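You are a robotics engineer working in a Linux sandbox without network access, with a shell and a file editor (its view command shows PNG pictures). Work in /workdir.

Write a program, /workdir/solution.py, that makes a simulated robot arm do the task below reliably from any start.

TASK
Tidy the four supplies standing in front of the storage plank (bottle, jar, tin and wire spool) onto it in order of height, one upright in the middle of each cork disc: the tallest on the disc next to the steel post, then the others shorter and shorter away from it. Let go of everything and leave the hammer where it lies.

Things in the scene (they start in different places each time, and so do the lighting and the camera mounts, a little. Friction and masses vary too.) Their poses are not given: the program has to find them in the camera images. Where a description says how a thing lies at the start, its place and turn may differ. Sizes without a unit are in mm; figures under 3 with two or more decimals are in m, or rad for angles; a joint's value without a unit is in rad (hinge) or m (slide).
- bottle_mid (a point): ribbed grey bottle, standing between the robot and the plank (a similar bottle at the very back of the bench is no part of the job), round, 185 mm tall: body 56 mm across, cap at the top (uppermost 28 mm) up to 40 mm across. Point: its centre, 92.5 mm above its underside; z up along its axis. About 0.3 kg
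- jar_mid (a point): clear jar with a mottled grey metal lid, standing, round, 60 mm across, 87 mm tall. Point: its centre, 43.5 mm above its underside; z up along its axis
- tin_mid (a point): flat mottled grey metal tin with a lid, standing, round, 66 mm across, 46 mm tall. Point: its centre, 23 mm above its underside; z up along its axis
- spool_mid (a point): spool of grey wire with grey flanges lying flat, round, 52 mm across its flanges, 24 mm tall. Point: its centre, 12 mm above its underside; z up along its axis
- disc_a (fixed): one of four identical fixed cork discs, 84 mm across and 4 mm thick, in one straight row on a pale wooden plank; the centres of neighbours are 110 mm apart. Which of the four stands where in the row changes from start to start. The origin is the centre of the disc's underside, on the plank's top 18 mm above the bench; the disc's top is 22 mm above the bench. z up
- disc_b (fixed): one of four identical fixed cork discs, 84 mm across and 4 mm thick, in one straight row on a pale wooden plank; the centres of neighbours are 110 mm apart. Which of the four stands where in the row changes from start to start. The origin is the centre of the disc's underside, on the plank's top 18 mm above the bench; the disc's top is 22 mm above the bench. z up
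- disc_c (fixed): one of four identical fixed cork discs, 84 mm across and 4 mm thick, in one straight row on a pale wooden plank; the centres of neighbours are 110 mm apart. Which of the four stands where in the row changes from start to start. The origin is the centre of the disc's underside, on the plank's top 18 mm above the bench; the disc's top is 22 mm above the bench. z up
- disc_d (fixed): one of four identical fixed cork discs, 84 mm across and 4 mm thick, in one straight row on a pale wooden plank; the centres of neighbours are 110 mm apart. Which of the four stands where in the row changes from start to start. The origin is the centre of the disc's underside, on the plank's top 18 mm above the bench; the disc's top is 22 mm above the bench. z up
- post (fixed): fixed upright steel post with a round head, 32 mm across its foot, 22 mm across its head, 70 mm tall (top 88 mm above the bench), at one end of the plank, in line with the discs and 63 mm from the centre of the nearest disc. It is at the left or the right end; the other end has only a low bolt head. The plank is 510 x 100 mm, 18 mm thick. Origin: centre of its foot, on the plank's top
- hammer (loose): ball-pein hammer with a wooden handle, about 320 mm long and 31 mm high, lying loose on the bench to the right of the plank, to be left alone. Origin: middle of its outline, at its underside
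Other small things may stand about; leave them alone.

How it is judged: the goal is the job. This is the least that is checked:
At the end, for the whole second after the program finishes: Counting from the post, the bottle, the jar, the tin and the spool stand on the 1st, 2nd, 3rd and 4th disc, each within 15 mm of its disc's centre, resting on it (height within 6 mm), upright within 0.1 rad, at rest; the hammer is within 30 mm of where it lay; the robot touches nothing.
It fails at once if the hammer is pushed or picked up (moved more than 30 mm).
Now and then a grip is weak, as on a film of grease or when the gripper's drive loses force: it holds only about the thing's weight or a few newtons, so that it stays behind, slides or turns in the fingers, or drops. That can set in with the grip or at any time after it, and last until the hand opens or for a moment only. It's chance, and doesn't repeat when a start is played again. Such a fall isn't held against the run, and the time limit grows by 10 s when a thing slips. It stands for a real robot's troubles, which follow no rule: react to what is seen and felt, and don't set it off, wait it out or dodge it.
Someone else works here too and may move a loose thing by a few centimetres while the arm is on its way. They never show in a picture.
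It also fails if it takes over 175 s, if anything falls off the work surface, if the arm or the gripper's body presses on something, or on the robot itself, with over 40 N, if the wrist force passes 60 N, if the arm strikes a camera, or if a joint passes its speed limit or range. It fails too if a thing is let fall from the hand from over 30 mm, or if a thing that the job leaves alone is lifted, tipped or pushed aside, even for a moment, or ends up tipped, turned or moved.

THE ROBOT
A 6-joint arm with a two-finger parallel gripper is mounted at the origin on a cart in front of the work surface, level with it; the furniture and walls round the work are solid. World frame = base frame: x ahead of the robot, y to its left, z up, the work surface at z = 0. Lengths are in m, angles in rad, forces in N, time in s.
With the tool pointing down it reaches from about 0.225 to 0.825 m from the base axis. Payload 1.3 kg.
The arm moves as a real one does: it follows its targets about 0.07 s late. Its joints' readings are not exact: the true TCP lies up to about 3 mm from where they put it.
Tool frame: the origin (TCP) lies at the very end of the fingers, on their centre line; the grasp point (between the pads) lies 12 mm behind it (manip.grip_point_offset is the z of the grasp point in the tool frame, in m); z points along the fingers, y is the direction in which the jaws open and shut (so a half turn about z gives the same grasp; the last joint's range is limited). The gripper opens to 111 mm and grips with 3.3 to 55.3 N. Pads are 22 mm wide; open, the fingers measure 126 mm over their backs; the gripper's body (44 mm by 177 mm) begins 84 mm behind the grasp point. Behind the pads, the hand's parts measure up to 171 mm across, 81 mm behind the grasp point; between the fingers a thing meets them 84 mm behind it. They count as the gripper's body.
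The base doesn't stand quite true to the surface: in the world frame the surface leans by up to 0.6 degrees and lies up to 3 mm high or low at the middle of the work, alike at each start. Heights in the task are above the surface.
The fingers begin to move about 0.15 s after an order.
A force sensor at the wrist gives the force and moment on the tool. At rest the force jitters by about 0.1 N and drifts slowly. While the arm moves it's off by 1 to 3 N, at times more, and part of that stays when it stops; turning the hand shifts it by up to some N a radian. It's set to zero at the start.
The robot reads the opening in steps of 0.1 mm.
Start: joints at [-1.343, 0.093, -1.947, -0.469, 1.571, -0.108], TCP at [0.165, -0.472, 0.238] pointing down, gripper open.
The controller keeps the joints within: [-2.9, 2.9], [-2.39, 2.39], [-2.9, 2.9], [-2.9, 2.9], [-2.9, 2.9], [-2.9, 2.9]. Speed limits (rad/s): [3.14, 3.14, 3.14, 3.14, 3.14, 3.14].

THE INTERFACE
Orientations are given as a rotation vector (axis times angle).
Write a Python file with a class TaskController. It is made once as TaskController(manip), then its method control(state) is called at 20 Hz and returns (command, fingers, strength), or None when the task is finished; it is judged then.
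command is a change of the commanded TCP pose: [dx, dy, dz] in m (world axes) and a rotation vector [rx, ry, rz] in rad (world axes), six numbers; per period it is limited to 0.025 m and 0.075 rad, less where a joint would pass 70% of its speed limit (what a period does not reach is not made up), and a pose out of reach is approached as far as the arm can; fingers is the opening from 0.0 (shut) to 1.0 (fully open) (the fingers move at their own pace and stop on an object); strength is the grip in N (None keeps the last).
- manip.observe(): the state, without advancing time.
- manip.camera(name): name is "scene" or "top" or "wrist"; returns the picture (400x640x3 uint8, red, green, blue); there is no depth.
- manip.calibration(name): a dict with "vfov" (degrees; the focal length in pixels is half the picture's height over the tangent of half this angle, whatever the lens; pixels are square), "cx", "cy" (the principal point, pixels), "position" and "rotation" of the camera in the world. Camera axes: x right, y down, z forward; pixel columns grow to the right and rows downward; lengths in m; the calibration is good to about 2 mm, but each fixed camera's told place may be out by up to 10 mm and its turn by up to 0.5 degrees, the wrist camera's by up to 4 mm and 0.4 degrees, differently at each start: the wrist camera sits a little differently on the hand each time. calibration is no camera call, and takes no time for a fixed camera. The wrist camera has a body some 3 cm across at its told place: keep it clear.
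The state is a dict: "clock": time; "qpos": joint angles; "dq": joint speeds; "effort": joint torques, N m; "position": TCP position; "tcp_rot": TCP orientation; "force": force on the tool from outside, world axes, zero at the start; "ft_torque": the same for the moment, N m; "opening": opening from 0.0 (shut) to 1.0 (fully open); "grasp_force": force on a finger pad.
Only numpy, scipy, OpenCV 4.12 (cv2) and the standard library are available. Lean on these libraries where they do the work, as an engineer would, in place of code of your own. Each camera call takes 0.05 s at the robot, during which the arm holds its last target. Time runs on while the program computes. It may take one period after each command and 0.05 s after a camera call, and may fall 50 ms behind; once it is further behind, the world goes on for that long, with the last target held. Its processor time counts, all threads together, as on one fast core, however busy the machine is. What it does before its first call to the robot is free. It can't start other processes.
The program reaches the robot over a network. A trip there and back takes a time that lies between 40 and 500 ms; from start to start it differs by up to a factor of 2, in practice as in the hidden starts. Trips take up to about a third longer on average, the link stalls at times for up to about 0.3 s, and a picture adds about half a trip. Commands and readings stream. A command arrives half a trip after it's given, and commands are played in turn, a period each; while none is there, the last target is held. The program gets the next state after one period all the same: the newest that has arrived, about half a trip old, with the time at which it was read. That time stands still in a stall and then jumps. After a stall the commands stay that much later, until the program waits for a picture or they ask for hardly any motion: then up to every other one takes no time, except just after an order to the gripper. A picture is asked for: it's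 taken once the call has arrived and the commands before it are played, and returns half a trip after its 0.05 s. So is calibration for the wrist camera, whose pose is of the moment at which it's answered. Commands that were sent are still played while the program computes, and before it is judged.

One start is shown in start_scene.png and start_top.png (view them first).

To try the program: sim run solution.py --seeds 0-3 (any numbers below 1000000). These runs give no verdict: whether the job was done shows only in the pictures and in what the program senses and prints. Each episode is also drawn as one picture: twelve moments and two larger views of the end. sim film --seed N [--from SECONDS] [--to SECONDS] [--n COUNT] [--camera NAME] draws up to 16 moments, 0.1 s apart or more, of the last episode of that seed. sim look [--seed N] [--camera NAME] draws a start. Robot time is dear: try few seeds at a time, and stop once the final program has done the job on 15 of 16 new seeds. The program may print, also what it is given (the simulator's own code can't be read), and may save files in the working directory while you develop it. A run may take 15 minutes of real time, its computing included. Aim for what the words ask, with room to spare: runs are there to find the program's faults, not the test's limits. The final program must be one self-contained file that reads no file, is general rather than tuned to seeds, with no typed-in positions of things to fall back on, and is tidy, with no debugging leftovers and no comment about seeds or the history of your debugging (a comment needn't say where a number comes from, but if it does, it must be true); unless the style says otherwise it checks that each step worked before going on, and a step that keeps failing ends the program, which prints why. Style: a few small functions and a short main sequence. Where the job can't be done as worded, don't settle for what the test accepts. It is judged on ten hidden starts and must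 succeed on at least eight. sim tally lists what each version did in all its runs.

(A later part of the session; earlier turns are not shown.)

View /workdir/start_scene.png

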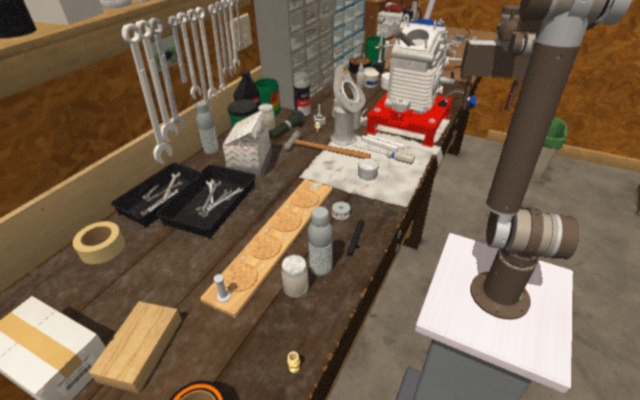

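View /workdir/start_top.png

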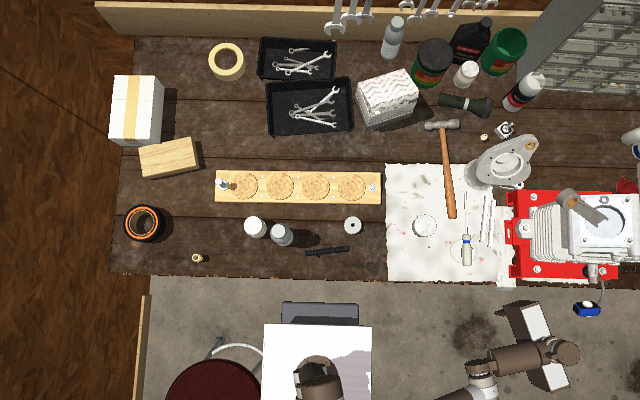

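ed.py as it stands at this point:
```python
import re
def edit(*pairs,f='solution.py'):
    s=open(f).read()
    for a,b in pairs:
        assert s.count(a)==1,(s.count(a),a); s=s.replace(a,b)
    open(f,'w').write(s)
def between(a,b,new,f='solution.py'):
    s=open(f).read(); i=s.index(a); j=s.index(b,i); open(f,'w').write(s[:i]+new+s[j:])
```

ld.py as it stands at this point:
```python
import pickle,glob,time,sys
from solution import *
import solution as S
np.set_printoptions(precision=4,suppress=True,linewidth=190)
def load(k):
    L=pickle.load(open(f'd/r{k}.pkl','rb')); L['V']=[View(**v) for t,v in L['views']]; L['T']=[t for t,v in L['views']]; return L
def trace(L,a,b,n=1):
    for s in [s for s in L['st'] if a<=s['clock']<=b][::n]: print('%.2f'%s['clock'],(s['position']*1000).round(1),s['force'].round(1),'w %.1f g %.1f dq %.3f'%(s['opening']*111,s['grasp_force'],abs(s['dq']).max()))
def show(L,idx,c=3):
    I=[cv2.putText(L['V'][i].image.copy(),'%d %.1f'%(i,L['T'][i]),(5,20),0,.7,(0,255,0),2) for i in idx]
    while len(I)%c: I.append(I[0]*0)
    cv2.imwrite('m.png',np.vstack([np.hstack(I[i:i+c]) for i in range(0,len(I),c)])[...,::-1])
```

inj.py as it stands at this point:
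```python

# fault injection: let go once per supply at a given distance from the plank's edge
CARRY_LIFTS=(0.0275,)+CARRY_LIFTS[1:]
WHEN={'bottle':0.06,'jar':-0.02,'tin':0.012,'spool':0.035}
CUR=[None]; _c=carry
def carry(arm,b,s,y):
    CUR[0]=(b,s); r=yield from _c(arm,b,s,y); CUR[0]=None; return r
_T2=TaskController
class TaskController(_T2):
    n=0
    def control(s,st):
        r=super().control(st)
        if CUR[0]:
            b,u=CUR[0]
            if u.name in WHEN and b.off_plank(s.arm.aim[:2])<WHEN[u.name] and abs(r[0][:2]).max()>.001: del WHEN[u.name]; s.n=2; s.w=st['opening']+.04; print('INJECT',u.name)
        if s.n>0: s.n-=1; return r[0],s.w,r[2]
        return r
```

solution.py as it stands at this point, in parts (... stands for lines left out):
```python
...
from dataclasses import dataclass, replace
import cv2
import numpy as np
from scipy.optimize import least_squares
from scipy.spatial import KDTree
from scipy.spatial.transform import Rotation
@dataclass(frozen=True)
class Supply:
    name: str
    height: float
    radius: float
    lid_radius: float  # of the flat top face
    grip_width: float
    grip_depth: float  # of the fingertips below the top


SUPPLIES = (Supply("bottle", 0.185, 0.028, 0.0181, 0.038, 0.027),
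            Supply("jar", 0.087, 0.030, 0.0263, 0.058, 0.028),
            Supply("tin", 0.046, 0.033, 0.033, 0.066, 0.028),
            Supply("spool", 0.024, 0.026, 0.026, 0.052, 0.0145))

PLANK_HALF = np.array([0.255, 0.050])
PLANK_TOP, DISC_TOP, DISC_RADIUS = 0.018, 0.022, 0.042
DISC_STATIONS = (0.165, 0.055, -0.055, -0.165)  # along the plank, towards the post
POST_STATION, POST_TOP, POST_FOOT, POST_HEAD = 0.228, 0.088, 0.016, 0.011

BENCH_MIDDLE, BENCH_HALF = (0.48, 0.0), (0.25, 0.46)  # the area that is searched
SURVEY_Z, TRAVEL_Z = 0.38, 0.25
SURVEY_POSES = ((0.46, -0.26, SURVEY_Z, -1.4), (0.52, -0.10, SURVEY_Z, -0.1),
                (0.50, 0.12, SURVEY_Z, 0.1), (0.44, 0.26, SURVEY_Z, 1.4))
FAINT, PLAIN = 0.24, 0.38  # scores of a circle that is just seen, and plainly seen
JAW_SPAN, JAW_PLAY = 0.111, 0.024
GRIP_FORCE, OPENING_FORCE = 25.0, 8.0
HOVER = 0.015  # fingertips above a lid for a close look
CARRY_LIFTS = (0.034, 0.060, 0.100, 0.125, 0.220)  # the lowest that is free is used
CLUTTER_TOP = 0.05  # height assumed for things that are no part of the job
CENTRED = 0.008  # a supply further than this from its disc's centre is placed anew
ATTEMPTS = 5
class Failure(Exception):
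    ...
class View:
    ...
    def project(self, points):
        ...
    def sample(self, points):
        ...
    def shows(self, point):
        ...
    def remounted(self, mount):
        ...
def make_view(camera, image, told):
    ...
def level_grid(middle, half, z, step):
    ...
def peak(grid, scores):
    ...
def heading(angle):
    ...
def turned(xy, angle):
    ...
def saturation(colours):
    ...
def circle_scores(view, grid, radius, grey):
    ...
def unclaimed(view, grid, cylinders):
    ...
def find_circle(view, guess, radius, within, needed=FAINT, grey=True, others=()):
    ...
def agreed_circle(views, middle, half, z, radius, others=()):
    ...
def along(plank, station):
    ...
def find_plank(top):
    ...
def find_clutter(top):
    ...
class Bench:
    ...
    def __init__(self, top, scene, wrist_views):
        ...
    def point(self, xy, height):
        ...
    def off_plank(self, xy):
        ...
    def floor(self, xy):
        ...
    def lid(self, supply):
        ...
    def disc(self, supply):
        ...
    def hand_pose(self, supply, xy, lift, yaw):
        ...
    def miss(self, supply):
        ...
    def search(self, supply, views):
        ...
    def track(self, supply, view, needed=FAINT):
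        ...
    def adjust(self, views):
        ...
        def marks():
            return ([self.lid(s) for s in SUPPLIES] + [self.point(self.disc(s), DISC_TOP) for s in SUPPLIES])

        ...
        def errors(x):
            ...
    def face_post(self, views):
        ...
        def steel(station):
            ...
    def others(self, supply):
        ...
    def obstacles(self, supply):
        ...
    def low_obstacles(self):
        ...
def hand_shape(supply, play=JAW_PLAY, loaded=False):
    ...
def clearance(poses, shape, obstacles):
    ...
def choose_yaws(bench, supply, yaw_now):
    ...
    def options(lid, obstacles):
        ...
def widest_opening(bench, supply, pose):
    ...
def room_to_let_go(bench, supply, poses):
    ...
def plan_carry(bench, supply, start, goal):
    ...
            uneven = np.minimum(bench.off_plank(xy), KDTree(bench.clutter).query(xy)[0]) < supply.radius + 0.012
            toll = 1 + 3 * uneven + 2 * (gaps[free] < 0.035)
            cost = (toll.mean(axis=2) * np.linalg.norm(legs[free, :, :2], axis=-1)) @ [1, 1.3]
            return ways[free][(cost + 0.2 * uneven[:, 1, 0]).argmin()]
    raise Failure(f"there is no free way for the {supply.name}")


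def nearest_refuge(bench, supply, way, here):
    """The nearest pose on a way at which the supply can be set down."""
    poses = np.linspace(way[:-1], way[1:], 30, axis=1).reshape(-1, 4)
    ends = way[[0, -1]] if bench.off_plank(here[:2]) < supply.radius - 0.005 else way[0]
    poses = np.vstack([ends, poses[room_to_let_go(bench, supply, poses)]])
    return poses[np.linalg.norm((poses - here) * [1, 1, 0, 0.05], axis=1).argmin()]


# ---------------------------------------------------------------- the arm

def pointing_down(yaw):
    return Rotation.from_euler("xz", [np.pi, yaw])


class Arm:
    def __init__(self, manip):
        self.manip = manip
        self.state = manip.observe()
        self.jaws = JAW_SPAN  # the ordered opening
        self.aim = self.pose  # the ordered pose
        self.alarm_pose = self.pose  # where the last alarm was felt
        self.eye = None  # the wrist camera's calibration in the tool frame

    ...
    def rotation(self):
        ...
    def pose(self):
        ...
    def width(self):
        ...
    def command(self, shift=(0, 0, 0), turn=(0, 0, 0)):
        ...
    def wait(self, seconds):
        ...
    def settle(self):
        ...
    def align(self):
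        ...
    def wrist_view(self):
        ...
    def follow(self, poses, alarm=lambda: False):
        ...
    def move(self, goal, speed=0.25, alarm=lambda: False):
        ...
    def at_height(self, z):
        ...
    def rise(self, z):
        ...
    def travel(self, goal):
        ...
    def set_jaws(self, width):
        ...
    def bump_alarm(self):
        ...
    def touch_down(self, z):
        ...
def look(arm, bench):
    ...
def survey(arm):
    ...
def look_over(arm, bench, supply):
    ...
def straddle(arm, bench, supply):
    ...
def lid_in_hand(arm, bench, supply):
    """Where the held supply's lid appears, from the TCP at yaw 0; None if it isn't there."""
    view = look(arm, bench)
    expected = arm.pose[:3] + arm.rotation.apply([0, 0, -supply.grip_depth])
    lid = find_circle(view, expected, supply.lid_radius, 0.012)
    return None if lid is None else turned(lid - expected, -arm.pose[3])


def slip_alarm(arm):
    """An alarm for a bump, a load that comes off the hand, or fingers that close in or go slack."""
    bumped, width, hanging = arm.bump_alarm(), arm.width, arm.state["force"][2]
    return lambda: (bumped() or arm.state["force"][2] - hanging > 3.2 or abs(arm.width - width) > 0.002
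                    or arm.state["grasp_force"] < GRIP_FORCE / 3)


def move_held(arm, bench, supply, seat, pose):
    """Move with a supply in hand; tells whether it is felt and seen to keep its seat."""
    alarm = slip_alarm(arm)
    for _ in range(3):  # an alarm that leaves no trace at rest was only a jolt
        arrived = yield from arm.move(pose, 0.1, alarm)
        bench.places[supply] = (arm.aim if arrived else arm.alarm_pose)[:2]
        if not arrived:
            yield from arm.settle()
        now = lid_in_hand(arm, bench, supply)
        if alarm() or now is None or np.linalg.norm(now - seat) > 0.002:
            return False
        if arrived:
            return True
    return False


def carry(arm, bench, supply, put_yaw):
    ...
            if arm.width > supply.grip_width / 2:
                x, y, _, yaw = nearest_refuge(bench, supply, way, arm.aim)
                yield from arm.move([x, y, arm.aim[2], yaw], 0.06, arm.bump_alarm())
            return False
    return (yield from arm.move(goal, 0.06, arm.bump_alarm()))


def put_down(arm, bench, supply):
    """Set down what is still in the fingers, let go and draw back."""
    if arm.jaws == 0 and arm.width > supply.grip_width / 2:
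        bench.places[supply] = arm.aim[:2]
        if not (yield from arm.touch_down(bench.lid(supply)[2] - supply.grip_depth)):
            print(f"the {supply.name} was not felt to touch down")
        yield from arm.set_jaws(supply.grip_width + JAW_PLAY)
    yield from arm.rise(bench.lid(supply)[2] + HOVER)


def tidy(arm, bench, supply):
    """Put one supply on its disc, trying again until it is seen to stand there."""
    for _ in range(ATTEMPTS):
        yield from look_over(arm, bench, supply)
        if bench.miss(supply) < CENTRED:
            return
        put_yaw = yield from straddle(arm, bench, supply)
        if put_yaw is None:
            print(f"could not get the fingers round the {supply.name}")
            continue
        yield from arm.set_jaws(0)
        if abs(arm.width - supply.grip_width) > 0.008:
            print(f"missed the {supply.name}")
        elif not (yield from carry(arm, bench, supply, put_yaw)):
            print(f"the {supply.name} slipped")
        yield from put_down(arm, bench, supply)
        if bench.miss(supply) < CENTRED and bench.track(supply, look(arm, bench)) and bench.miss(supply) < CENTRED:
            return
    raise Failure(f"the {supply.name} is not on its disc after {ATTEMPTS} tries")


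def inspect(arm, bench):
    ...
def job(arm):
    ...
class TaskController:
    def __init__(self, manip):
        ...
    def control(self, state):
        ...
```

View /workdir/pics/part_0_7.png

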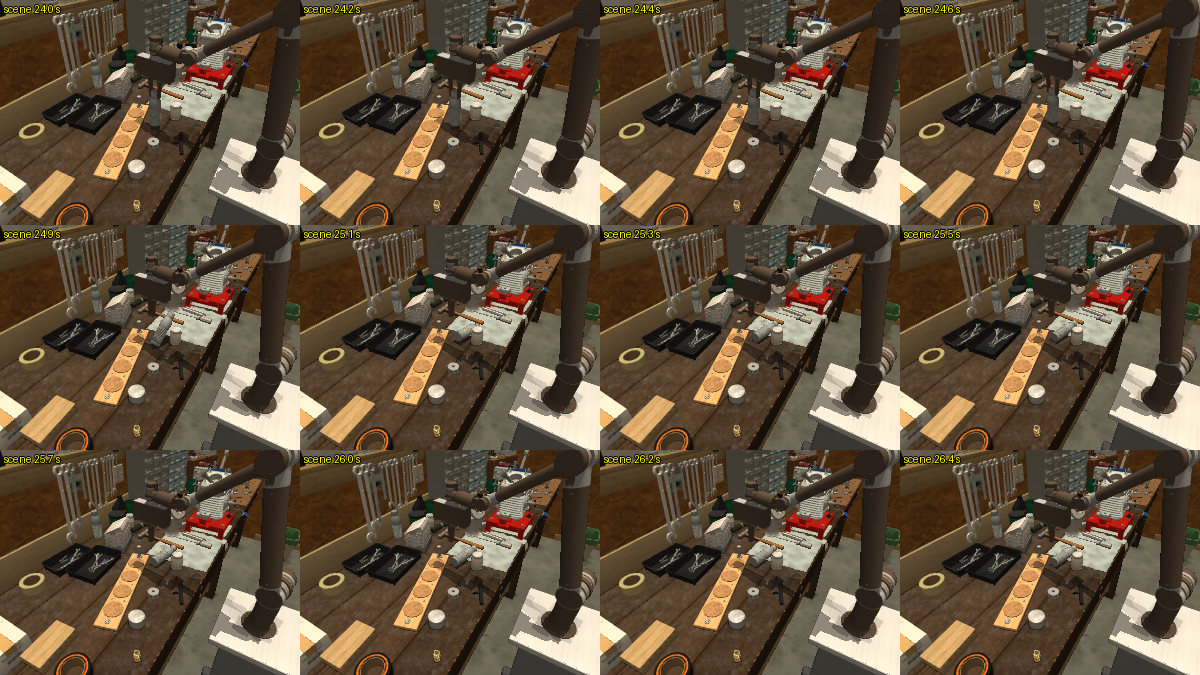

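```bash
cd /workdir; python3 - <<'E'
from ed import *
edit(("    grip_depth: float  # of the fingertips below the top\n","    grip_depth: float  # of the fingertips below the top\n    speed: float  # when carried: a tall thing that drops at speed topples\n"),
("0.038, 0.027)","0.038, 0.027, 0.05)"),("0.058, 0.028)","0.058, 0.028, 0.08)"),("0.066, 0.028)","0.066, 0.028, 0.09)"),("0.052, 0.0145)","0.052, 0.0145, 0.09)"),
("supply.lid_radius, 0.012)","supply.lid_radius, 0.012, 0.75 * FAINT)"),
("hanging > 3.2","hanging > 2.2"),
("        self.alarm_pose = self.pose  # where the last alarm was felt\n","        self.alarm_pose = None  # where the last alarm was felt\n"))
between("def nearest_refuge","\n\n# ---------------------------------------------------------------- the arm",'''def nearest_refuge(bench, supply, way, here):
    """The nearest pose on a way at which the supply can be set down, on the bench or the plank."""
    poses = np.linspace(way[:-1], way[1:], 40, axis=1).reshape(-1, 4)
    level = room_to_let_go(bench, supply, poses) | (bench.off_plank(poses[:, :2]) < -0.012)
    poses = np.vstack([way[0], poses[level]])
    return poses[np.linalg.norm((poses - here) * [1, 1, 0, 0.05], axis=1).argmin()]
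''')
between("def move_held","def put_down",'''def move_held(arm, bench, supply, seat, pose, speed):
    """Move with a supply in hand; returns None if it keeps its seat, else the pose where it slipped."""
    alarm = slip_alarm(arm)
    for _ in range(4):  # an alarm that leaves no trace at rest was only a jolt
        arrived = yield from arm.move(pose, speed, alarm)
        if not arrived:
            yield from arm.settle()
        now = lid_in_hand(arm, bench, supply)
        if alarm() or now is None or abs(now[0] - seat[0]) > 0.003:
            break
        if arrived:
            return None
    return pose if arrived else arm.alarm_pose


def carry(arm, bench, supply, put_yaw):
    """Take the gripped supply to just over its disc.

    If it slips, returns False over the nearest spot at which it can be set down.
    """
    seat = lid_in_hand(arm, bench, supply)
    if seat is None or abs(seat[0]) > 0.007:
        return False
    goal = bench.hand_pose(supply, bench.disc(supply) - turned(seat, put_yaw), DISC_TOP + 0.005, put_yaw)
    way = plan_carry(bench, supply, arm.aim, goal)
    for pose, speed in zip(way, (0.07, supply.speed, min(supply.speed, 0.06))):
        slipped_at = yield from move_held(arm, bench, supply, seat, pose, speed)
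        if slipped_at is not None:
            bench.places[supply] = slipped_at[:2]
            if arm.width > supply.grip_width / 2:
                x, y, _, yaw = nearest_refuge(bench, supply, way, slipped_at)
                yield from arm.move([x, y, arm.aim[2], yaw], 0.05, arm.bump_alarm())
            return False
    return (yield from arm.move(goal, 0.06, arm.bump_alarm()))


''')
edit(("CARRY_LIFTS=(0.0275,)+CARRY_LIFTS[1:]","CARRY_LIFTS=(0.0285,)+CARRY_LIFTS[1:]\nSUPPLIES=(replace(SUPPLIES[0],grip_depth=.0215),)+SUPPLIES[1:]"),f='inj.py')
E
mv d/r* old; sh runi.sh 0,7
```

```text
seed 0: ran (145.18 s, 2.22 s of it while the program computed)
  peaks (forces smoothed over 0.04 s; joint_speed as a share of its limit): {'wrist_N': 15.0, 'joint_speed': 0.46}
  printed:
    12.1 post 0.025 0.975
    23.1 INJECT bottle
    24.1 the bottle slipped
    51.8 the jar slipped
    65.4 INJECT jar
    68.2 the jar slipped
    84.6 INJECT tin
    86.3 the tin slipped
    119.5 INJECT spool
    121.2 the spool slipped
    143.7 done; off centre: bottle 0.4 mm, jar 1.5 mm, tin 2.2 mm, spool 3.6 mm
    log 74663
seed 7: ran (42.5 s, 1.93 s of it while the program computed)
  peaks (forces smoothed over 0.04 s; joint_speed as a share of its limit): {'wrist_N': 4.3, 'joint_speed': 0.37}
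  printed:
    13.6 post 0.25 1.0
    24.5 INJECT bottle
    26.0 the bottle slipped
    29.3 searching for the bottle
    40.7 stopped: the bottle is not to be seen standing anywhere
    log 25400
seed 0 drawn, picture: /workdir/pics/film_24_0.png
seed 7 drawn, picture: /workdir/pics/film_24_7.png
2 run
```

```bash
cd /workdir; sim film --seed 7 --from 24.7 --to 25.8 --n 12 --camera wrist; awk '$1>13&&$1<30' d/r25400.txt; awk '$1>45&&$1<58' d/r74663.txt; python3 - <<'E'
from ld import *
L=load('25400'); trace(L,24.4,25.6,1); print()
L=load('74663'); trace(L,48.5,52,2)
E
```

```text
picture: /workdir/pics/part_1_7.png
13.6 votes bottle 1.6159886
13.6 votes jar 1.5682888
13.6 votes tin 2.4762857
13.6 votes spool 2.2894166
13.6     score 0.33 r 0.018
13.6     score 0.64 r 0.026
13.6     score 0.36 r 0.026
13.6     score 0.60 r 0.018
13.6     score 0.59 r 0.026
13.6     score 0.67 r 0.033
13.6     score 0.59 r 0.026
13.6     score 0.69 r 0.018
13.6     score 0.56 r 0.026
13.6     score 0.71 r 0.033
13.6     score 0.65 r 0.026
13.6     score 0.66 r 0.033
13.6     score 0.65 r 0.026
13.6 PRINT post 0.25 1.0
13.6 bench [ 0.0009 -0.0005  0.0007  0.0037 -0.0041  0.015 ] 0.00045581831607479663 [0.5882 0.0841 5.0043] [array([ 0.5014, -0.0433]), array([ 0.4468, -0.167 ]), array([0.4241, 0.239 ]), array([0.4445, 0.0704])] 1.2941309740000002
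17.7     score 0.55 r 0.026
17.7   track v6 jar [ 0.4474 -0.1684] moved [ 0.6 -1.4] miss 253.9
17.7     score 0.61 r 0.018
17.7   track v6 bottle [ 0.5023 -0.0437] moved [ 0.9 -0.4] miss 136.7
17.7 look_over bottle None [ 0.5014 -0.043   0.3144  1.4402] err [ 0.   0.3 -0.6  0.3] w 0.1110
19.5     score 0.48 r 0.018
19.5   track v7 bottle [ 0.5018 -0.0441] moved [-0.5 -0.4] miss 137.2
21.2     score 0.40 r 0.018
21.2   track v8 bottle [ 0.5017 -0.0444] moved [-0.1 -0.3] miss 137.2
21.2 straddle bottle 1.4398966328953218 [ 0.5018 -0.0439  0.1632  1.4401] err [ 0.   0.2 -0.7  0.2] w 0.1110
22.7     score 0.40 r 0.018
22.7 lid_in_hand v9 [-0.0007 -0.0003] cpu 0.01
22.7 plan_carry v9 [[ 0.5018 -0.0441  0.1925  1.4399] [ 0.54   -0.08    0.1925  1.4399] [ 0.6355 -0.0733  0.1925  1.4399]] cpu 0.08
24.1     score 0.39 r 0.018
24.1 lid_in_hand v10 [-0.0007 -0.0002] cpu 0.01
24.5 PRINT INJECT bottle
26.0 lid_in_hand v11 None cpu 0.00
26.0 carry bottle False [ 0.5368 -0.0776  0.1921  1.4386] err [ 0.1 -0.7 -0.4 -1.3] w 0.0005
26.0 PRINT the bottle slipped
26.7 put_down bottle None [ 0.5364 -0.0765  0.1969  1.4404] err [-0.2  0.4 -3.5  0.5] w 0.0005
29.3     score 0.58 r 0.026
29.3   track v12 jar [ 0.4471 -0.1682] moved [-0.2  0.2] miss 253.9
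29.3     score 0.22 r 0.018
29.3 PRINT searching for the bottle
45.5     score 0.63 r 0.026
45.5   track v20 jar [0.4171 0.1351] moved [ 0.3 -1. ] miss 303.8
45.5 look_over jar None [0.4165 0.1372 0.2503 1.4433] err [-0.2  1.   0.3  3.4] w 0.1110
47.2     score 0.53 r 0.026
47.2   track v21 jar [0.4167 0.1343] moved [-0.4 -0.9] miss 303.4
49.0     score 0.43 r 0.026
49.0   track v22 jar [0.4165 0.1337] moved [-0.2 -0.5] miss 303.2
49.0 straddle jar 1.4398966328953218 [0.4168 0.1344 0.0584 1.44  ] err [ 0.   0.1 -0.7  0.1] w 0.1110
50.2     score 0.41 r 0.026
50.2 lid_in_hand v23 [-0.0014 -0.0005] cpu 0.01
50.2 plan_carry v23 [[ 0.4167  0.1343  0.0876  1.4399] [ 0.52   -0.08    0.0876  1.4399] [ 0.6309 -0.0789  0.0876  1.4399]] cpu 0.08
51.8 lid_in_hand v24 None cpu 0.00
51.8 carry jar False [0.4187 0.1348 0.0887 1.4389] err [ 2.   0.5  1.1 -1. ] w 0.0005
51.8 PRINT the jar slipped
52.5 put_down jar None [0.4159 0.1342 0.1006 1.4398] err [-0.8 -0.1 -1.5 -0.1] w 0.0005
54.7     score 0.63 r 0.026
54.7   track v25 jar [0.4178 0.133 ] moved [ 1.9 -1.3] miss 301.8
54.7 look_over jar None [0.4163 0.1343 0.2495 1.44  ] err [ 0.4 -0.  -0.5  0.1] w 0.0584
56.4     score 0.55 r 0.026
56.4   track v26 jar [0.4167 0.132 ] moved [-1.1 -1. ] miss 301.9
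24.44 [501.5 -44.2 191.6] [-0.7 -0.  -3.3] w 37.3 g 24.9 dq 0.004
24.49 [501.6 -44.2 191.7] [-0.8  0.  -3.5] w 37.3 g 24.9 dq 0.040
24.54 [502.1 -44.3 192.2] [-0.8 -0.2 -3.5] w 37.3 g 24.9 dq 0.039
24.58 [503.  -44.5 193.1] [-0.9  0.2 -3.7] w 37.3 g 24.9 dq 0.062
24.63 [504.5 -45.  194.8] [-1.2  0.1 -3.1] w 37.3 g 24.9 dq 0.082
24.68 [506.6 -45.7 196.2] [-0.9 -0.2 -2.3] w 37.3 g 24.9 dq 0.122
24.73 [508.6 -46.3 196.3] [-0.7 -0.2 -2.7] w 37.3 g 24.9 dq 0.115
24.79 [510.8 -47.2 195.1] [-0.7  0.3 -3. ] w 37.3 g 24.9 dq 0.138
24.83 [512.6 -49.1 194.4] [-1.   0.9 -3.1] w 37.3 g 24.9 dq 0.153
24.89 [515.5 -53.6 193.7] [-0.8 -0.  -3.2] w 37.3 g 24.9 dq 0.173
24.94 [518.  -58.2 193.3] [-0.3  0.1 -3.3] w 37.3 g 24.9 dq 0.178
24.99 [520.8 -62.5 193.1] [-0.8 -0.2 -1.5] w 39.0 g 0.0 dq 0.199
25.32 [536.6 -77.5 192.4] [ 0.3 -0.  -0.7] w 7.6 g 0.0 dq 0.051
25.38 [536.6 -78.9 192.2] [-0.3 -0.1 -0.3] w 2.2 g 0.0 dq 0.036
25.43 [536.4 -79.7 192. ] [-0.4 -0.1 -0.6] w 0.7 g 0.0 dq 0.025
25.47 [536.3 -80.3 192. ] [-0.4 -0.2 -0.6] w 0.5 g 0.0 dq 0.016
25.52 [536.4 -80.5 192.1] [-0.5  0.1 -0.4] w 0.5 g 0.0 dq 0.006

48.59 [416.6 134.4  58.4] [-0.6 -1.2 -0.5] w 111.0 g 0.0 dq 0.015
49.04 [416.8 134.4  58.5] [-0.4 -1.1 -0.4] w 111.0 g 0.0 dq 0.003
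49.14 [416.8 134.4  58.4] [-0.7 -0.9 -0.5] w 111.0 g 0.0 dq 0.003
49.24 [416.8 134.4  58.4] [-0.5 -1.  -0.5] w 111.0 g 0.0 dq 0.002
49.55 [416.8 134.4  58.5] [-0.5 -1.  -0.6] w 84.7 g 0.0 dq 0.003
49.65 [416.8 134.4  58.5] [-0.6 -0.8 -0.5] w 68.9 g 0.0 dq 0.003
49.75 [416.7 134.5  58.4] [-0.4 -1.  -0.7] w 58.6 g 25.0 dq 0.017
49.85 [416.7 134.4  58.4] [-0.5 -1.  -0.5] w 58.6 g 25.0 dq 0.006
50.40 [416.8 134.3  58.4] [-0.5 -1.  -0.4] w 58.4 g 11.8 dq 0.002
50.50 [416.8 134.3  58.4] [-0.6 -1.2 -0.2] w 58.4 g 11.8 dq 0.006
50.60 [416.8 134.3  58.4] [-0.2 -0.8  0.5] w 58.4 g 11.8 dq 0.078
50.70 [412.4 133.2  59.6] [-0.9 -1.  -2.5] w 58.4 g 11.8 dq 0.331
51.12 [415.7 134.4  85.4] [-1.6 -1.   3.9] w 48.8 g 11.8 dq 0.054
51.23 [415.9 134.3  86.1] [-1.4 -1.   3.8] w 48.2 g 11.8 dq 0.011
51.88 [418.7 134.8  88.7] [-0.6 -1.   7. ] w 0.5 g 3.9 dq 0.007
51.98 [418.7 134.8  88.7] [-0.7 -1.   7.1] w 0.5 g 3.9 dq 0.004
```

View /workdir/pics/part_1_7.png

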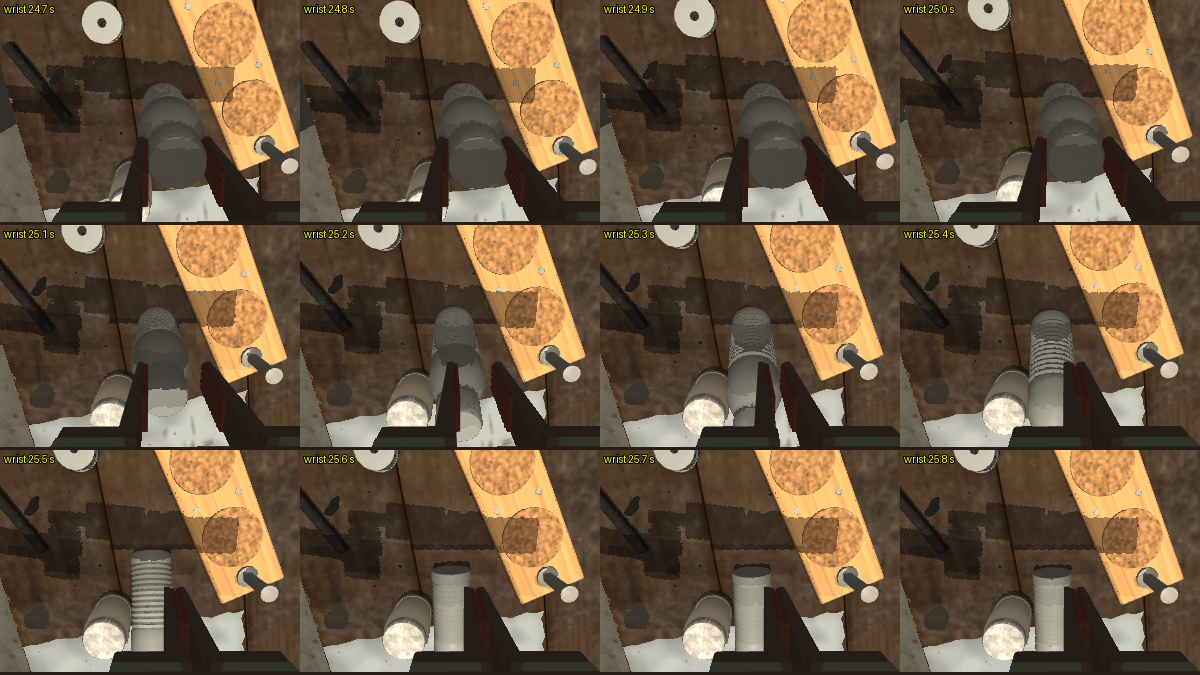

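```bash
cd /workdir; python3 - <<'E'
from ed import *
edit(('< GRIP_FORCE / 3','< 0.7 * GRIP_FORCE'),
('''            yield from arm.settle()
        now = lid_in_hand(arm, bench, supply)
        if alarm() or now is None''','''            yield from arm.settle()
        now = None if alarm() else lid_in_hand(arm, bench, supply)
        if now is None'''),
('''        if bench.miss(supply) < CENTRED and bench.track(supply, look(arm, bench)) and bench.miss(supply) < CENTRED:
''','''        over_disc = bench.miss(supply) < CENTRED
        if over_disc and bench.track(supply, look(arm, bench)) and bench.miss(supply) < CENTRED:
'''),
("return ([self.lid(s) for s in SUPPLIES] + [self.point(self.disc(s), DISC_TOP) for s in SUPPLIES])","return [self.lid(s) for s in SUPPLIES] + [self.point(self.disc(s), DISC_TOP) for s in SUPPLIES]"),
('print(f"the {supply.name} slipped")','print(f"the grip on the {supply.name} gave way at {arm.state[\'clock\']:.0f} s")'))
E
cat solution.py; sim run solution.py --seeds 100-107
```

```text
"""Stand the bottle, jar, tin and spool on the cork discs, tallest next to the post.

Lids and discs are level circles of known size and height, and are found as such in
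the pictures. Each supply is gripped from above, carried low round the others, set
down by touch and looked at again. A hand pose is (x, y, z, yaw), tool pointing down.
Whatever moves the robot is a generator that yields one command per period.
"""
from dataclasses import dataclass, replace

import cv2
import numpy as np
from scipy.optimize import least_squares
from scipy.spatial import KDTree
from scipy.spatial.transform import Rotation


@dataclass(frozen=True)
class Supply:
    name: str
    height: float
    radius: float
    lid_radius: float  # of the flat top face
    grip_width: float
    grip_depth: float  # of the fingertips below the top
    speed: float  # when carried: a tall thing that drops at speed topples


SUPPLIES = (Supply("bottle", 0.185, 0.028, 0.0181, 0.038, 0.027, 0.05),
            Supply("jar", 0.087, 0.030, 0.0263, 0.058, 0.028, 0.08),
            Supply("tin", 0.046, 0.033, 0.033, 0.066, 0.028, 0.09),
            Supply("spool", 0.024, 0.026, 0.026, 0.052, 0.0145, 0.09))

PLANK_HALF = np.array([0.255, 0.050])
PLANK_TOP, DISC_TOP, DISC_RADIUS = 0.018, 0.022, 0.042
DISC_STATIONS = (0.165, 0.055, -0.055, -0.165)  # along the plank, towards the post
POST_STATION, POST_TOP, POST_FOOT, POST_HEAD = 0.228, 0.088, 0.016, 0.011

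BENCH_MIDDLE, BENCH_HALF = (0.48, 0.0), (0.25, 0.46)  # the area that is searched
SURVEY_Z, TRAVEL_Z = 0.38, 0.25
SURVEY_POSES = ((0.46, -0.26, SURVEY_Z, -1.4), (0.52, -0.10, SURVEY_Z, -0.1),
                (0.50, 0.12, SURVEY_Z, 0.1), (0.44, 0.26, SURVEY_Z, 1.4))
FAINT, PLAIN = 0.24, 0.38  # scores of a circle that is just seen, and plainly seen

JAW_SPAN, JAW_PLAY = 0.111, 0.024
GRIP_FORCE, OPENING_FORCE = 25.0, 8.0
HOVER = 0.015  # fingertips above a lid for a close look
CARRY_LIFTS = (0.034, 0.060, 0.100, 0.125, 0.220)  # the lowest that is free is used
CLUTTER_TOP = 0.05  # height assumed for things that are no part of the job
CENTRED = 0.008  # a supply further than this from its disc's centre is placed anew
ATTEMPTS = 5


class Failure(Exception):
    """The job cannot go on."""


# ---------------------------------------------------------------- pictures

@dataclass(frozen=True)
class View:
    camera: str
    image: np.ndarray
    focal: float
    centre: np.ndarray
    position: np.ndarray
    rotation: np.ndarray

    def project(self, points):
        local = (points - self.position) @ self.rotation
        return self.focal * local[..., :2] / np.maximum(local[..., 2:], 1e-3) + self.centre

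    def sample(self, points):
        """The colours seen at a 2-D array of world points."""
        return cv2.remap(self.image, self.project(points).astype(np.float32), None,
                         cv2.INTER_LINEAR).astype(np.float32)

    def shows(self, point):
        """Whether a point lies well inside the picture."""
        return np.all(np.abs(self.project(point) - self.centre) < 0.7 * self.centre)

    def remounted(self, mount):
        """This view with the camera shifted and turned in its own axes."""
        return replace(self, position=self.position + self.rotation @ mount[:3],
                       rotation=self.rotation @ Rotation.from_rotvec(mount[3:]).as_matrix())


def make_view(camera, image, told):
    focal = image.shape[0] / 2 / np.tan(np.radians(told["vfov"]) / 2)
    return View(camera, image, focal, np.array([told["cx"], told["cy"]]),
                np.array(told["position"]), Rotation.from_rotvec(told["rotation"]).as_matrix())


def level_grid(middle, half, z, step):
    """World points of a level patch: x grows along the columns, y along the rows."""
    counts = np.round(np.broadcast_to(half, 2) / step)
    x, y = np.meshgrid(*(m + step * np.arange(-n, n + 1) for m, n in zip(middle, counts)))
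    return np.dstack([x, y, np.full_like(x, z)])


def peak(grid, scores):
    best = np.unravel_index(scores.argmax(), scores.shape)
    return grid[best][:2], scores[best]


def heading(angle):
    return np.stack([np.cos(angle), np.sin(angle)], axis=-1)


def turned(xy, angle):
    return xy[..., :1] * heading(angle) + xy[..., 1:2] * heading(angle + np.pi / 2)


def saturation(colours):
    return cv2.cvtColor(colours, cv2.COLOR_RGB2HSV)[..., 1]


def circle_scores(view, grid, radius, grey):
    """For each grid point, how well (0 to 1) edges follow a circle about it."""
    pixels = radius / (grid[0, 1, 0] - grid[0, 0, 0])
    patch = view.sample(grid)
    shade = cv2.GaussianBlur(np.log(patch + 30), (0, 0), 0.8)
    gx, gy = (cv2.Sobel(shade, -1, *order, scale=1 / 8) for order in ((1, 0), (0, 1)))
    xx, yy, xy = (product @ np.ones(3, np.float32) for product in (gx * gx, gy * gy, gx * gy))
    energy = cv2.dilate(xx + yy, np.ones((3, 3))) + 0.0001  # only an edge's crest counts fully
    reach = int(pixels) + 3
    v, u = np.mgrid[-reach:reach + 1, -reach:reach + 1]
    ring = np.exp(-(np.hypot(u, v) - pixels) ** 2)
    ring = ring / ring.sum() * np.exp(2j * np.arctan2(v, u))
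    scores = (cv2.filter2D((xx - yy) / energy, -1, ring.real, borderType=cv2.BORDER_CONSTANT)
              + cv2.filter2D(2 * xy / energy, -1, ring.imag, borderType=cv2.BORDER_CONSTANT))
    if grey:
        pale = (saturation(patch) < 0.3) & (patch[..., 1] > 70)
        scores *= cv2.blur(pale.astype(np.float32), (int(1.3 * pixels) | 1,) * 2)
    return np.maximum(scores, 0)


def unclaimed(view, grid, cylinders):
    """Grid points that are not inside or behind a cylinder, nor in line with its top's centre."""
    free = np.ones(grid.shape[:2], bool)
    rays = view.position - grid
    slopes = rays[..., :2] / rays[..., 2:]
    for x, y, top, radius in cylinders:
        offset, rise = grid[..., :2] - (x, y), top - grid[0, 0, 2]
        nearest = np.clip(-(offset * slopes).sum(-1) / ((slopes ** 2).sum(-1) + 1e-9), 0, max(rise, 0))
        free &= np.linalg.norm(offset + slopes * nearest[..., None], axis=-1) > radius
        free &= np.linalg.norm(offset + slopes * rise, axis=-1) > 0.012
    return free


def find_circle(view, guess, radius, within, needed=FAINT, grey=True, others=()):
    """The centre of a level circle near the point `guess`, or None if none is seen."""
    step = 0.001 if view.position[2] - guess[2] < 0.3 else 0.0015
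    grid = level_grid(guess[:2], within + radius + 0.004, guess[2], step)
    distance = np.linalg.norm(grid - guess, axis=-1)
    likely = (distance <= within) * unclaimed(view, grid, others) * (1 - 4 * distance)
    middle, score = peak(grid, circle_scores(view, grid, radius, grey) * likely)
    if score < needed:
        return None
    spokes = heading(np.linspace(0, 2 * np.pi, 72, endpoint=False))
    radii = radius + step * np.linspace(-2.5, 2.5, 21)
    rays = view.sample(np.insert(middle + spokes[:, None] * radii[:, None], 2, guess[2], axis=-1))
    contrast = np.linalg.norm(cv2.Sobel(rays, -1, 1, 0, ksize=5), axis=-1)
    rim = middle + spokes * radii[contrast.argmax(axis=1), None]
    fit = least_squares(lambda c: np.linalg.norm(rim - c[:2], axis=1) - c[2],
                        [*middle, radius], loss="cauchy", f_scale=step / 2)
    return np.append(fit.x[:2], guess[2]) if abs(fit.x[2] / radius - 1) < 0.09 else None


def agreed_circle(views, middle, half, z, radius, others=()):
    """Where most views agree on a grey circle at height z, and how strongly."""
    grid = level_grid(middle, half, z, 0.002)
    votes = 0
    for view in views:
        slack = {"wrist": 7, "top": 15, "scene": 19}[view.camera]
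        votes += cv2.dilate(circle_scores(view, grid, radius, grey=True) ** 2 * unclaimed(view, grid, others),
                            cv2.getStructuringElement(cv2.MORPH_ELLIPSE, (slack, slack)))
    return peak(grid, cv2.GaussianBlur(votes, (0, 0), 1.5))


def along(plank, station):
    """A point on the centre line of a plank (x, y, direction)."""
    return plank[:2] + station * heading(plank[2])


def find_plank(top):
    """Rough (x, y, direction) of the plank: a yellowish rectangle of its size."""
    step = 0.004
    grid = level_grid(BENCH_MIDDLE, BENCH_HALF, PLANK_TOP, step)
    patch = top.sample(grid)
    wood = ((saturation(patch) > 0.2) & (patch[..., 0] > 160)).astype(np.float32)
    stencil = level_grid((0, 0), 0.29, 0, step)
    matches = []
    for angle in np.radians(np.arange(55, 126, 1.5)):
        outside = (np.abs(turned(stencil, -angle)) - PLANK_HALF).max(axis=-1)
        kernel = (2.0 * (outside < 0) - (outside < 0.015)) / (outside < 0).sum()
        middle, score = peak(grid, cv2.filter2D(wood, -1, kernel, borderType=cv2.BORDER_CONSTANT))
        matches.append((score, *middle, angle))
    score, *plank = max(matches)
    if score < 0.5:
        raise Failure("the plank is not to be seen")
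    return np.array(plank)


def find_clutter(top):
    """Outline points of what is black or brightly coloured, unlike bench and cloth."""
    grid = level_grid(BENCH_MIDDLE, BENCH_HALF, 0.01, 0.002)
    patch = cv2.GaussianBlur(top.sample(grid), (0, 0), 1)
    tint, light = saturation(patch), patch.max(axis=-1)
    black = (tint < 0.6 * np.median(tint)) & (light < 0.8 * np.median(light))
    coloured = (tint > 0.25) & (light > 1.7 * np.median(light))
    mask = cv2.morphologyEx(np.uint8(black | coloured), cv2.MORPH_OPEN, np.ones((3, 3)))
    outlines, _ = cv2.findContours(mask, cv2.RETR_EXTERNAL, cv2.CHAIN_APPROX_NONE)
    columns, rows = np.vstack(outlines)[::4, 0].T
    return grid[rows, columns, :2]


# ---------------------------------------------------------------- the bench

class Bench:
    """What is known of the bench, and of the wrist camera that looks at it."""

    def __init__(self, top, scene, wrist_views):
        self.mount = np.zeros(6)  # correction of the wrist camera's told pose
        self.level = 0.0  # world z of the surface
        self.plank = plank_from_top = find_plank(top)
        self.places = {}
        for supply in SUPPLIES:
            self.search(supply, [top, scene, *wrist_views])
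        self.adjust(wrist_views)
        top = replace(top, position=top.position + [*(self.plank - plank_from_top)[:2], 0])
        self.face_post([view.remounted(self.mount) for view in wrist_views])
        clutter = find_clutter(top)
        apart = [np.linalg.norm(clutter - xy, axis=1) > s.radius + 0.008 for s, xy in self.places.items()]
        self.clutter = clutter[np.all(apart, axis=0) & (self.off_plank(clutter) > 0.01)]

    def point(self, xy, height):
        """The world point at a height above the surface."""
        return np.append(xy, height + self.level)

    def off_plank(self, xy):
        """Distance from the plank's outline, negative inside it."""
        return (np.abs(turned(xy - self.plank[:2], -self.plank[2])) - PLANK_HALF).max(axis=-1)

    def floor(self, xy):
        return DISC_TOP if self.off_plank(xy) < 0 else 0.0

    def lid(self, supply):
        xy = self.places[supply]
        return self.point(xy, self.floor(xy) + supply.height)

    def disc(self, supply):
        return along(self.plank, DISC_STATIONS[SUPPLIES.index(supply)])

    def hand_pose(self, supply, xy, lift, yaw):
        """The pose that holds a supply with its underside `lift` above the surface."""
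        return np.append(self.point(xy, lift + supply.height - supply.grip_depth), yaw)

    def miss(self, supply):
        return np.linalg.norm(self.places[supply] - self.disc(supply))

    def search(self, supply, views):
        """Find a supply anywhere on the bench or the plank."""
        found = [agreed_circle(views, BENCH_MIDDLE, BENCH_HALF, floor + supply.height,
                               supply.lid_radius, self.others(supply))
                 for floor in ((0, DISC_TOP) if supply in self.places else (0,))]
        self.places[supply], votes = max(found, key=lambda place: place[1])
        if votes < 0.25:
            raise Failure(f"the {supply.name} is not to be seen standing anywhere")

    def track(self, supply, view, needed=FAINT):
        """Find a supply again near its last place; tells whether it was seen."""
        for within in (0.07, 0.02):  # the second pass is at the new place's height
            lid = find_circle(view, self.lid(supply), supply.lid_radius, within, needed, others=self.others(supply))
            if lid is None:
                return False
            same_floor = self.floor(lid[:2]) == self.floor(self.places[supply])
            self.places[supply] = lid[:2]
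            if same_floor:
                break
        return True

    def adjust(self, views):
        """Fit places, plank, surface and camera mount to the wrist views together."""
        def marks():
            return [self.lid(s) for s in SUPPLIES] + [self.point(self.disc(s), DISC_TOP) for s in SUPPLIES]

        sizes = [(s.lid_radius, 0.018, FAINT, True, self.others(s)) for s in SUPPLIES]
        sizes += [(DISC_RADIUS, 0.04, 0.75 * FAINT, False)] * len(DISC_STATIONS)
        sightings = [(view, i, view.project(centre)) for view in views for i, mark in enumerate(marks())
                     if (centre := find_circle(view, mark, *sizes[i])) is not None]
        if len({i for _, i, _ in sightings if i >= len(SUPPLIES)}) < 3:
            raise Failure("the cork discs are not to be seen")
        spread = np.array([0.002, 0.002, 0.002, 0.004, 0.004, 0.01, 0.0015])  # of mount and level

        def errors(x):
            self.mount, self.level, self.plank = x[:6], x[6], x[7:10]
            self.places = dict(zip(SUPPLIES, x[10:].reshape(-1, 2)))
            points = marks()
            pixels = [view.remounted(self.mount).project(points[i]) - seen for view, i, seen in sightings]
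            return np.append(np.ravel(pixels) / 0.7, x[:7] / spread)

        start = np.hstack([self.mount, self.level, self.plank, *self.places.values()])
        errors(least_squares(errors, start, loss="soft_l1", x_scale=0.003, ftol=1e-4).x)

    def face_post(self, views):
        """Let the plank's direction point at the end where the post stands."""
        def steel(station):
            """The share of a post's foot and shaft at which no view shows wood."""
            foot = self.point(along(self.plank, station), PLANK_TOP + 0.002)
            rim = np.insert(0.85 * POST_FOOT * heading(np.linspace(0, 2 * np.pi, 20)), 2, 0, axis=1)
            shaft = np.linspace([0, 0, 0.02], [0, 0, 0.06], 20)
            colours = np.vstack([view.sample(foot + np.vstack([rim, shaft])[None]) for view in views])
            return ((saturation(colours) < 0.3) | (colours[..., 0] < 90)).all(axis=0).mean()

        ahead, behind = steel(POST_STATION), steel(-POST_STATION)
        if abs(ahead - behind) < 0.15:
            raise Failure("it is unclear at which end the post stands")
        if behind > ahead:
            self.plank = self.plank + [0, 0, np.pi]

    def others(self, supply):
        """The other supplies as upright cylinders (x, y, top, radius)."""
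< truncated lines 323-450 >
...lf.state["opening"] * JAW_SPAN

    def command(self, shift=(0, 0, 0), turn=(0, 0, 0)):
        return np.array([*shift, *turn], float), self.jaws / JAW_SPAN, OPENING_FORCE if self.jaws else GRIP_FORCE

    def wait(self, seconds):
        until = self.state["clock"] + seconds
        while self.state["clock"] < until:
            yield self.command()

    def settle(self):
        """Wait until all commands have been played and the arm is still."""
        self.manip.calibration("wrist")  # answered only after the commands before it
        for _ in range(30):
            yield self.command()
            if np.abs(self.state["dq"]).max() < 0.015:
                return

    def align(self):
        """Point the tool straight down; at rest, read off the ordered pose and the camera's mount."""
        yield from self.wait(0.6)
        tilt = (pointing_down(self.pose[3]) * self.rotation.inv()).as_rotvec()
        for _ in range(4):
            yield self.command(turn=tilt / 4)
        yield from self.settle()
        told = self.manip.calibration("wrist")
        yield self.command()
        to_tool = self.rotation.inv()
        self.aim = self.pose
        self.eye = dict(told, position=to_tool.apply(told["position"] - self.pose[:3]),
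                        rotation=to_tool * Rotation.from_rotvec(told["rotation"]))

    def wrist_view(self):
        image = self.manip.camera("wrist")
        self.state = self.manip.observe()
        return make_view("wrist", image, dict(
            self.eye, position=self.pose[:3] + self.rotation.apply(self.eye["position"]),
            rotation=(self.rotation * self.eye["rotation"]).as_rotvec()))

    def follow(self, poses, alarm=lambda: False):
        """Order one pose per period; tells whether that ended without an alarm."""
        for pose in poses:
            if alarm():
                break
            change, self.aim = pose - self.aim, pose
            yield self.command(change[:3], (0, 0, change[3]))
        else:
            yield from self.settle()
        if not alarm():
            return True
        self.alarm_pose = self.pose
        if self.aim[2] < self.pose[2] - 0.001:  # take back a descent still under way, and ease off
            periods = int((self.pose[2] - self.aim[2]) / 0.007) + 2
            yield from self.follow(np.linspace(self.aim, self.at_height(self.pose[2] + 0.002), periods + 1)[1:])
        return False

    def move(self, goal, speed=0.25, alarm=lambda: False):
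        """One smooth straight move; tells whether it ended without an alarm."""
        change = goal - self.aim
        distance = np.linalg.norm(change[:3])
        seconds = max(distance / speed, abs(change[3]) / 0.85, 2.5 * np.sqrt(distance), 0.1)
        shares = (1 - np.cos(np.linspace(0, np.pi, int(20 * seconds) + 2)[1:])) / 2
        if not (yield from self.follow(self.aim + shares[:, None] * change, alarm)):
            return False
        if np.linalg.norm((self.pose - goal) * [1, 1, 1, 0.1]) > 0.025:
            raise Failure(f"the arm does not reach {np.round(goal, 3)}")
        return True

    def at_height(self, z):
        return np.array([*self.aim[:2], z, self.aim[3]])

    def rise(self, z):
        if self.aim[2] < z - 0.002:
            yield from self.move(self.at_height(z))

    def travel(self, goal):
        """Go to a pose above everything on the bench, with the hand wide open."""
        yield from self.rise(TRAVEL_Z)
        self.jaws = JAW_SPAN
        yield from self.move(goal)

    def set_jaws(self, width):
        """Order an opening and wait until the fingers have stopped."""
        self.jaws = width
        for _ in range(6):
            yield self.command()
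        yield from self.settle()
        for _ in range(20):
            before = self.width
            yield from self.wait(0.09)
            if abs(self.width - before) < 0.0003:
                return

    def bump_alarm(self):
        """An alarm for a push on the tool."""
        rest = self.state["force"].copy()
        return lambda: np.linalg.norm(self.state["force"] - rest) > 8

    def touch_down(self, z):
        """Creep down, most gently near height z, until something bears the load; tells whether it did."""
        hanging = self.state["force"][2]
        for lowest, step, force in ((z + 0.005, 0.0005, 3.5), (z - 0.005, 0.0002, 1.8)):
            poses = [self.at_height(height) for height in np.arange(self.aim[2] - step, lowest, -step)]
            if poses and not (yield from self.follow(poses, lambda: self.state["force"][2] - hanging > force)):
                return True
        return False


# ---------------------------------------------------------------- the job

def look(arm, bench):
    return arm.wrist_view().remounted(bench.mount)


def survey(arm):
    """Wrist views of the whole work area."""
    views = []
    for pose in SURVEY_POSES:
        yield from arm.travel(pose)
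        views.append(arm.wrist_view())
    return views


def look_over(arm, bench, supply):
    """From above a supply, bring its place and those of the others in view up to date."""
    yaw, _ = choose_yaws(bench, supply, arm.aim[3])
    yield from arm.travel([*bench.places[supply], max(TRAVEL_Z, supply.height + 0.13), yaw])
    view = look(arm, bench)
    for other in SUPPLIES:
        if other != supply and view.shows(bench.lid(other)):
            bench.track(other, view, PLAIN)
    if not bench.track(supply, view):
        print(f"searching for the {supply.name}")
        views = yield from survey(arm)
        bench.search(supply, [view.remounted(bench.mount) for view in views])


def straddle(arm, bench, supply):
    """Lower the open fingers round a supply, looking on the way whether it is still there.

    Returns the yaw to place it with, or None if it is bumped or lost from sight.
    """
    for _ in range(3):
        grip_yaw, put_yaw = choose_yaws(bench, supply, arm.aim[3])
        pose = np.append(bench.lid(supply) - [0, 0, supply.grip_depth], grip_yaw)
        if np.linalg.norm(arm.aim[:2] - pose[:2]) > 0.01 or abs(arm.aim[3] - grip_yaw) > 0.15:
            yield from arm.travel([*pose[:2], TRAVEL_Z, grip_yaw])
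        arm.jaws = widest_opening(bench, supply, pose)
        for height, speed in ((HOVER, 0.15), (-supply.grip_depth, 0.04)):
            lid = bench.lid(supply)
            calm = yield from arm.move([*lid[:2], lid[2] + height, grip_yaw], speed, arm.bump_alarm())
            if not calm or not bench.track(supply, look(arm, bench)):
                return None
            if np.linalg.norm(bench.lid(supply) - lid) > 0.005:
                break
        else:
            return put_yaw
    return None


def lid_in_hand(arm, bench, supply):
    """Where the held supply's lid appears, from the TCP at yaw 0; None if it isn't there."""
    view = look(arm, bench)
    expected = arm.pose[:3] + arm.rotation.apply([0, 0, -supply.grip_depth])
    lid = find_circle(view, expected, supply.lid_radius, 0.012, 0.75 * FAINT)
    return None if lid is None else turned(lid - expected, -arm.pose[3])


def slip_alarm(arm):
    """An alarm for a bump, a load that comes off the hand, or fingers that close in or go slack."""
    bumped, width, hanging = arm.bump_alarm(), arm.width, arm.state["force"][2]
    return lambda: (bumped() or arm.state["force"][2] - hanging > 2.2 or abs(arm.width - width) > 0.002
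                    or arm.state["grasp_force"] < 0.7 * GRIP_FORCE)


def move_held(arm, bench, supply, seat, pose, speed):
    """Move with a supply in hand; returns None if it keeps its seat, else the pose where it slipped."""
    alarm = slip_alarm(arm)
    for _ in range(4):  # an alarm that leaves no trace at rest was only a jolt
        arrived = yield from arm.move(pose, speed, alarm)
        if not arrived:
            yield from arm.settle()
        now = None if alarm() else lid_in_hand(arm, bench, supply)
        if now is None or abs(now[0] - seat[0]) > 0.003:
            break
        if arrived:
            return None
    return pose if arrived else arm.alarm_pose


def carry(arm, bench, supply, put_yaw):
    """Take the gripped supply to just over its disc.

    If it slips, returns False over the nearest spot at which it can be set down.
    """
    seat = lid_in_hand(arm, bench, supply)
    if seat is None or abs(seat[0]) > 0.007:
        return False
    goal = bench.hand_pose(supply, bench.disc(supply) - turned(seat, put_yaw), DISC_TOP + 0.005, put_yaw)
    way = plan_carry(bench, supply, arm.aim, goal)
    for pose, speed in zip(way, (0.07, supply.speed, min(supply.speed, 0.06))):
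        slipped_at = yield from move_held(arm, bench, supply, seat, pose, speed)
        if slipped_at is not None:
            bench.places[supply] = slipped_at[:2]
            if arm.width > supply.grip_width / 2:
                x, y, _, yaw = nearest_refuge(bench, supply, way, slipped_at)
                yield from arm.move([x, y, arm.aim[2], yaw], 0.05, arm.bump_alarm())
            return False
    return (yield from arm.move(goal, 0.06, arm.bump_alarm()))


def put_down(arm, bench, supply):
    """Set down what is still in the fingers, let go and draw back."""
    if arm.jaws == 0 and arm.width > supply.grip_width / 2:
        bench.places[supply] = arm.aim[:2]
        if not (yield from arm.touch_down(bench.lid(supply)[2] - supply.grip_depth)):
            print(f"the {supply.name} was not felt to touch down")
        yield from arm.set_jaws(supply.grip_width + JAW_PLAY)
    yield from arm.rise(bench.lid(supply)[2] + HOVER)


def tidy(arm, bench, supply):
    """Put one supply on its disc, trying again until it is seen to stand there."""
    for _ in range(ATTEMPTS):
        yield from look_over(arm, bench, supply)
        if bench.miss(supply) < CENTRED:
            return
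        put_yaw = yield from straddle(arm, bench, supply)
        if put_yaw is None:
            print(f"could not get the fingers round the {supply.name}")
            continue
        yield from arm.set_jaws(0)
        if abs(arm.width - supply.grip_width) > 0.008:
            print(f"missed the {supply.name}")
        elif not (yield from carry(arm, bench, supply, put_yaw)):
            print(f"the grip on the {supply.name} gave way at {arm.state['clock']:.0f} s")
        yield from put_down(arm, bench, supply)
        over_disc = bench.miss(supply) < CENTRED
        if over_disc and bench.track(supply, look(arm, bench)) and bench.miss(supply) < CENTRED:
            return
    raise Failure(f"the {supply.name} is not on its disc after {ATTEMPTS} tries")


def inspect(arm, bench):
    """Look at the whole plank; returns the supplies that aren't seen on their discs."""
    yield from arm.travel([*(along(bench.plank, 0.03) - [0.03, 0]), SURVEY_Z, 0])
    view = look(arm, bench)
    return [s for s in SUPPLIES if not bench.track(s, view) or bench.miss(s) > CENTRED + 0.002]


def job(arm):
    top, scene = (make_view(name, arm.manip.camera(name), arm.manip.calibration(name))
                  for name in ("top", "scene"))
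    yield from arm.move([0.25, -0.33, SURVEY_Z - 0.05, arm.aim[3]])  # up, still short of the bench
    yield from arm.align()
    bench = Bench(top, scene, (yield from survey(arm)))
    untidy = SUPPLIES
    for _ in range(3):
        for supply in untidy:
            yield from tidy(arm, bench, supply)
        untidy = yield from inspect(arm, bench)
        if not untidy:
            print("done; off centre:", ", ".join(f"{s.name} {1000 * bench.miss(s):.1f} mm" for s in SUPPLIES))
            return
    raise Failure("not seen in place: " + ", ".join(s.name for s in untidy))


class TaskController:
    def __init__(self, manip):
        cv2.setNumThreads(1)
        self.arm = Arm(manip)
        self.commands = job(self.arm)

    def control(self, state):
        self.arm.state = state
        try:
            return next(self.commands, None)
        except Failure as reason:
            print("stopped:", reason)
            return None
seed 100: ran (91.56 s, 1.73 s of it while the program computed)
  peaks (forces smoothed over 0.04 s; joint_speed as a share of its limit): {'wrist_N': 5.4, 'joint_speed': 0.47}
  printed:
    done; off centre: bottle 1.2 mm, jar 2.3 mm, tin 2.2 mm, spool 3.3 mm
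seed 101: ran (93.95 s, 1.79 s of it while the program computed)
  peaks (forces smoothed over 0.04 s; joint_speed as a share of its limit): {'wrist_N': 6.22, 'joint_speed': 0.35}
  printed:
    done; off centre: bottle 2.3 mm, jar 5.3 mm, tin 3.8 mm, spool 5.2 mm
seed 102: ran (122.72 s, 1.86 s of it while the program computed)
  peaks (forces smoothed over 0.04 s; joint_speed as a share of its limit): {'wrist_N': 6.77, 'joint_speed': 0.51}; upsets: ['bottle was moved 26 mm at 17.7 s']
  printed:
    the grip on the jar gave way at 48 s
    the jar was not felt to touch down
    done; off centre: bottle 4.4 mm, jar 2.1 mm, tin 1.6 mm, spool 2.4 mm
seed 103: ran (64.52 s, 1.88 s of it while the program computed)
  peaks (forces smoothed over 0.04 s; joint_speed as a share of its limit): {'wrist_N': 5.11, 'joint_speed': 0.32}; upsets: ['bottle was moved 18 mm at 17.3 s']
  printed:
    the grip on the bottle gave way at 31 s
    could not get the fingers round the bottle
    searching for the bottle
    stopped: the bottle is not to be seen standing anywhere
seed 104: ran (107.57 s, 1.72 s of it while the program computed)
  peaks (forces smoothed over 0.04 s; joint_speed as a share of its limit): {'wrist_N': 5.86, 'joint_speed': 0.37}
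  printed:
    the grip on the jar gave way at 59 s
    done; off centre: bottle 3.5 mm, jar 5.1 mm, tin 4.2 mm, spool 6.0 mm
seed 105: ran (118.05 s, 1.81 s of it while the program computed)
  peaks (forces smoothed over 0.04 s; joint_speed as a share of its limit): {'wrist_N': 6.1, 'joint_speed': 0.36}; upsets: ['bottle was moved 29 mm at 18.8 s']
  printed:
    the grip on the jar gave way at 48 s
    the jar was not felt to touch down
    done; off centre: bottle 2.1 mm, jar 3.2 mm, tin 1.4 mm, spool 3.8 mm
seed 106: ran (108.31 s, 1.69 s of it while the program computed)
  peaks (forces smoothed over 0.04 s; joint_speed as a share of its limit): {'wrist_N': 5.03, 'joint_speed': 0.49}
  printed:
    done; off centre: bottle 2.2 mm, jar 2.0 mm, tin 2.9 mm, spool 2.7 mm
seed 107: ran (98.91 s, 1.68 s of it while the program computed)
  peaks (forces smoothed over 0.04 s; joint_speed as a share of its limit): {'wrist_N': 6.09, 'joint_speed': 0.52}
  printed:
    done; off centre: bottle 4.6 mm, jar 2.5 mm, tin 3.1 mm, spool 2.8 mm
seed 100 drawn, picture: /workdir/pics/film_32_100.png
seed 101 drawn, picture: /workdir/pics/film_32_101.png
seed 102 drawn, picture: /workdir/pics/film_32_102.png
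seed 103 drawn, picture: /workdir/pics/film_32_103.png
seed 104 drawn, picture: /workdir/pics/film_32_104.png
seed 105 drawn, picture: /workdir/pics/film_32_105.png
seed 106 drawn, picture: /workdir/pics/film_32_106.png
seed 107 drawn, picture: /workdir/pics/film_32_107.png
8 run
```

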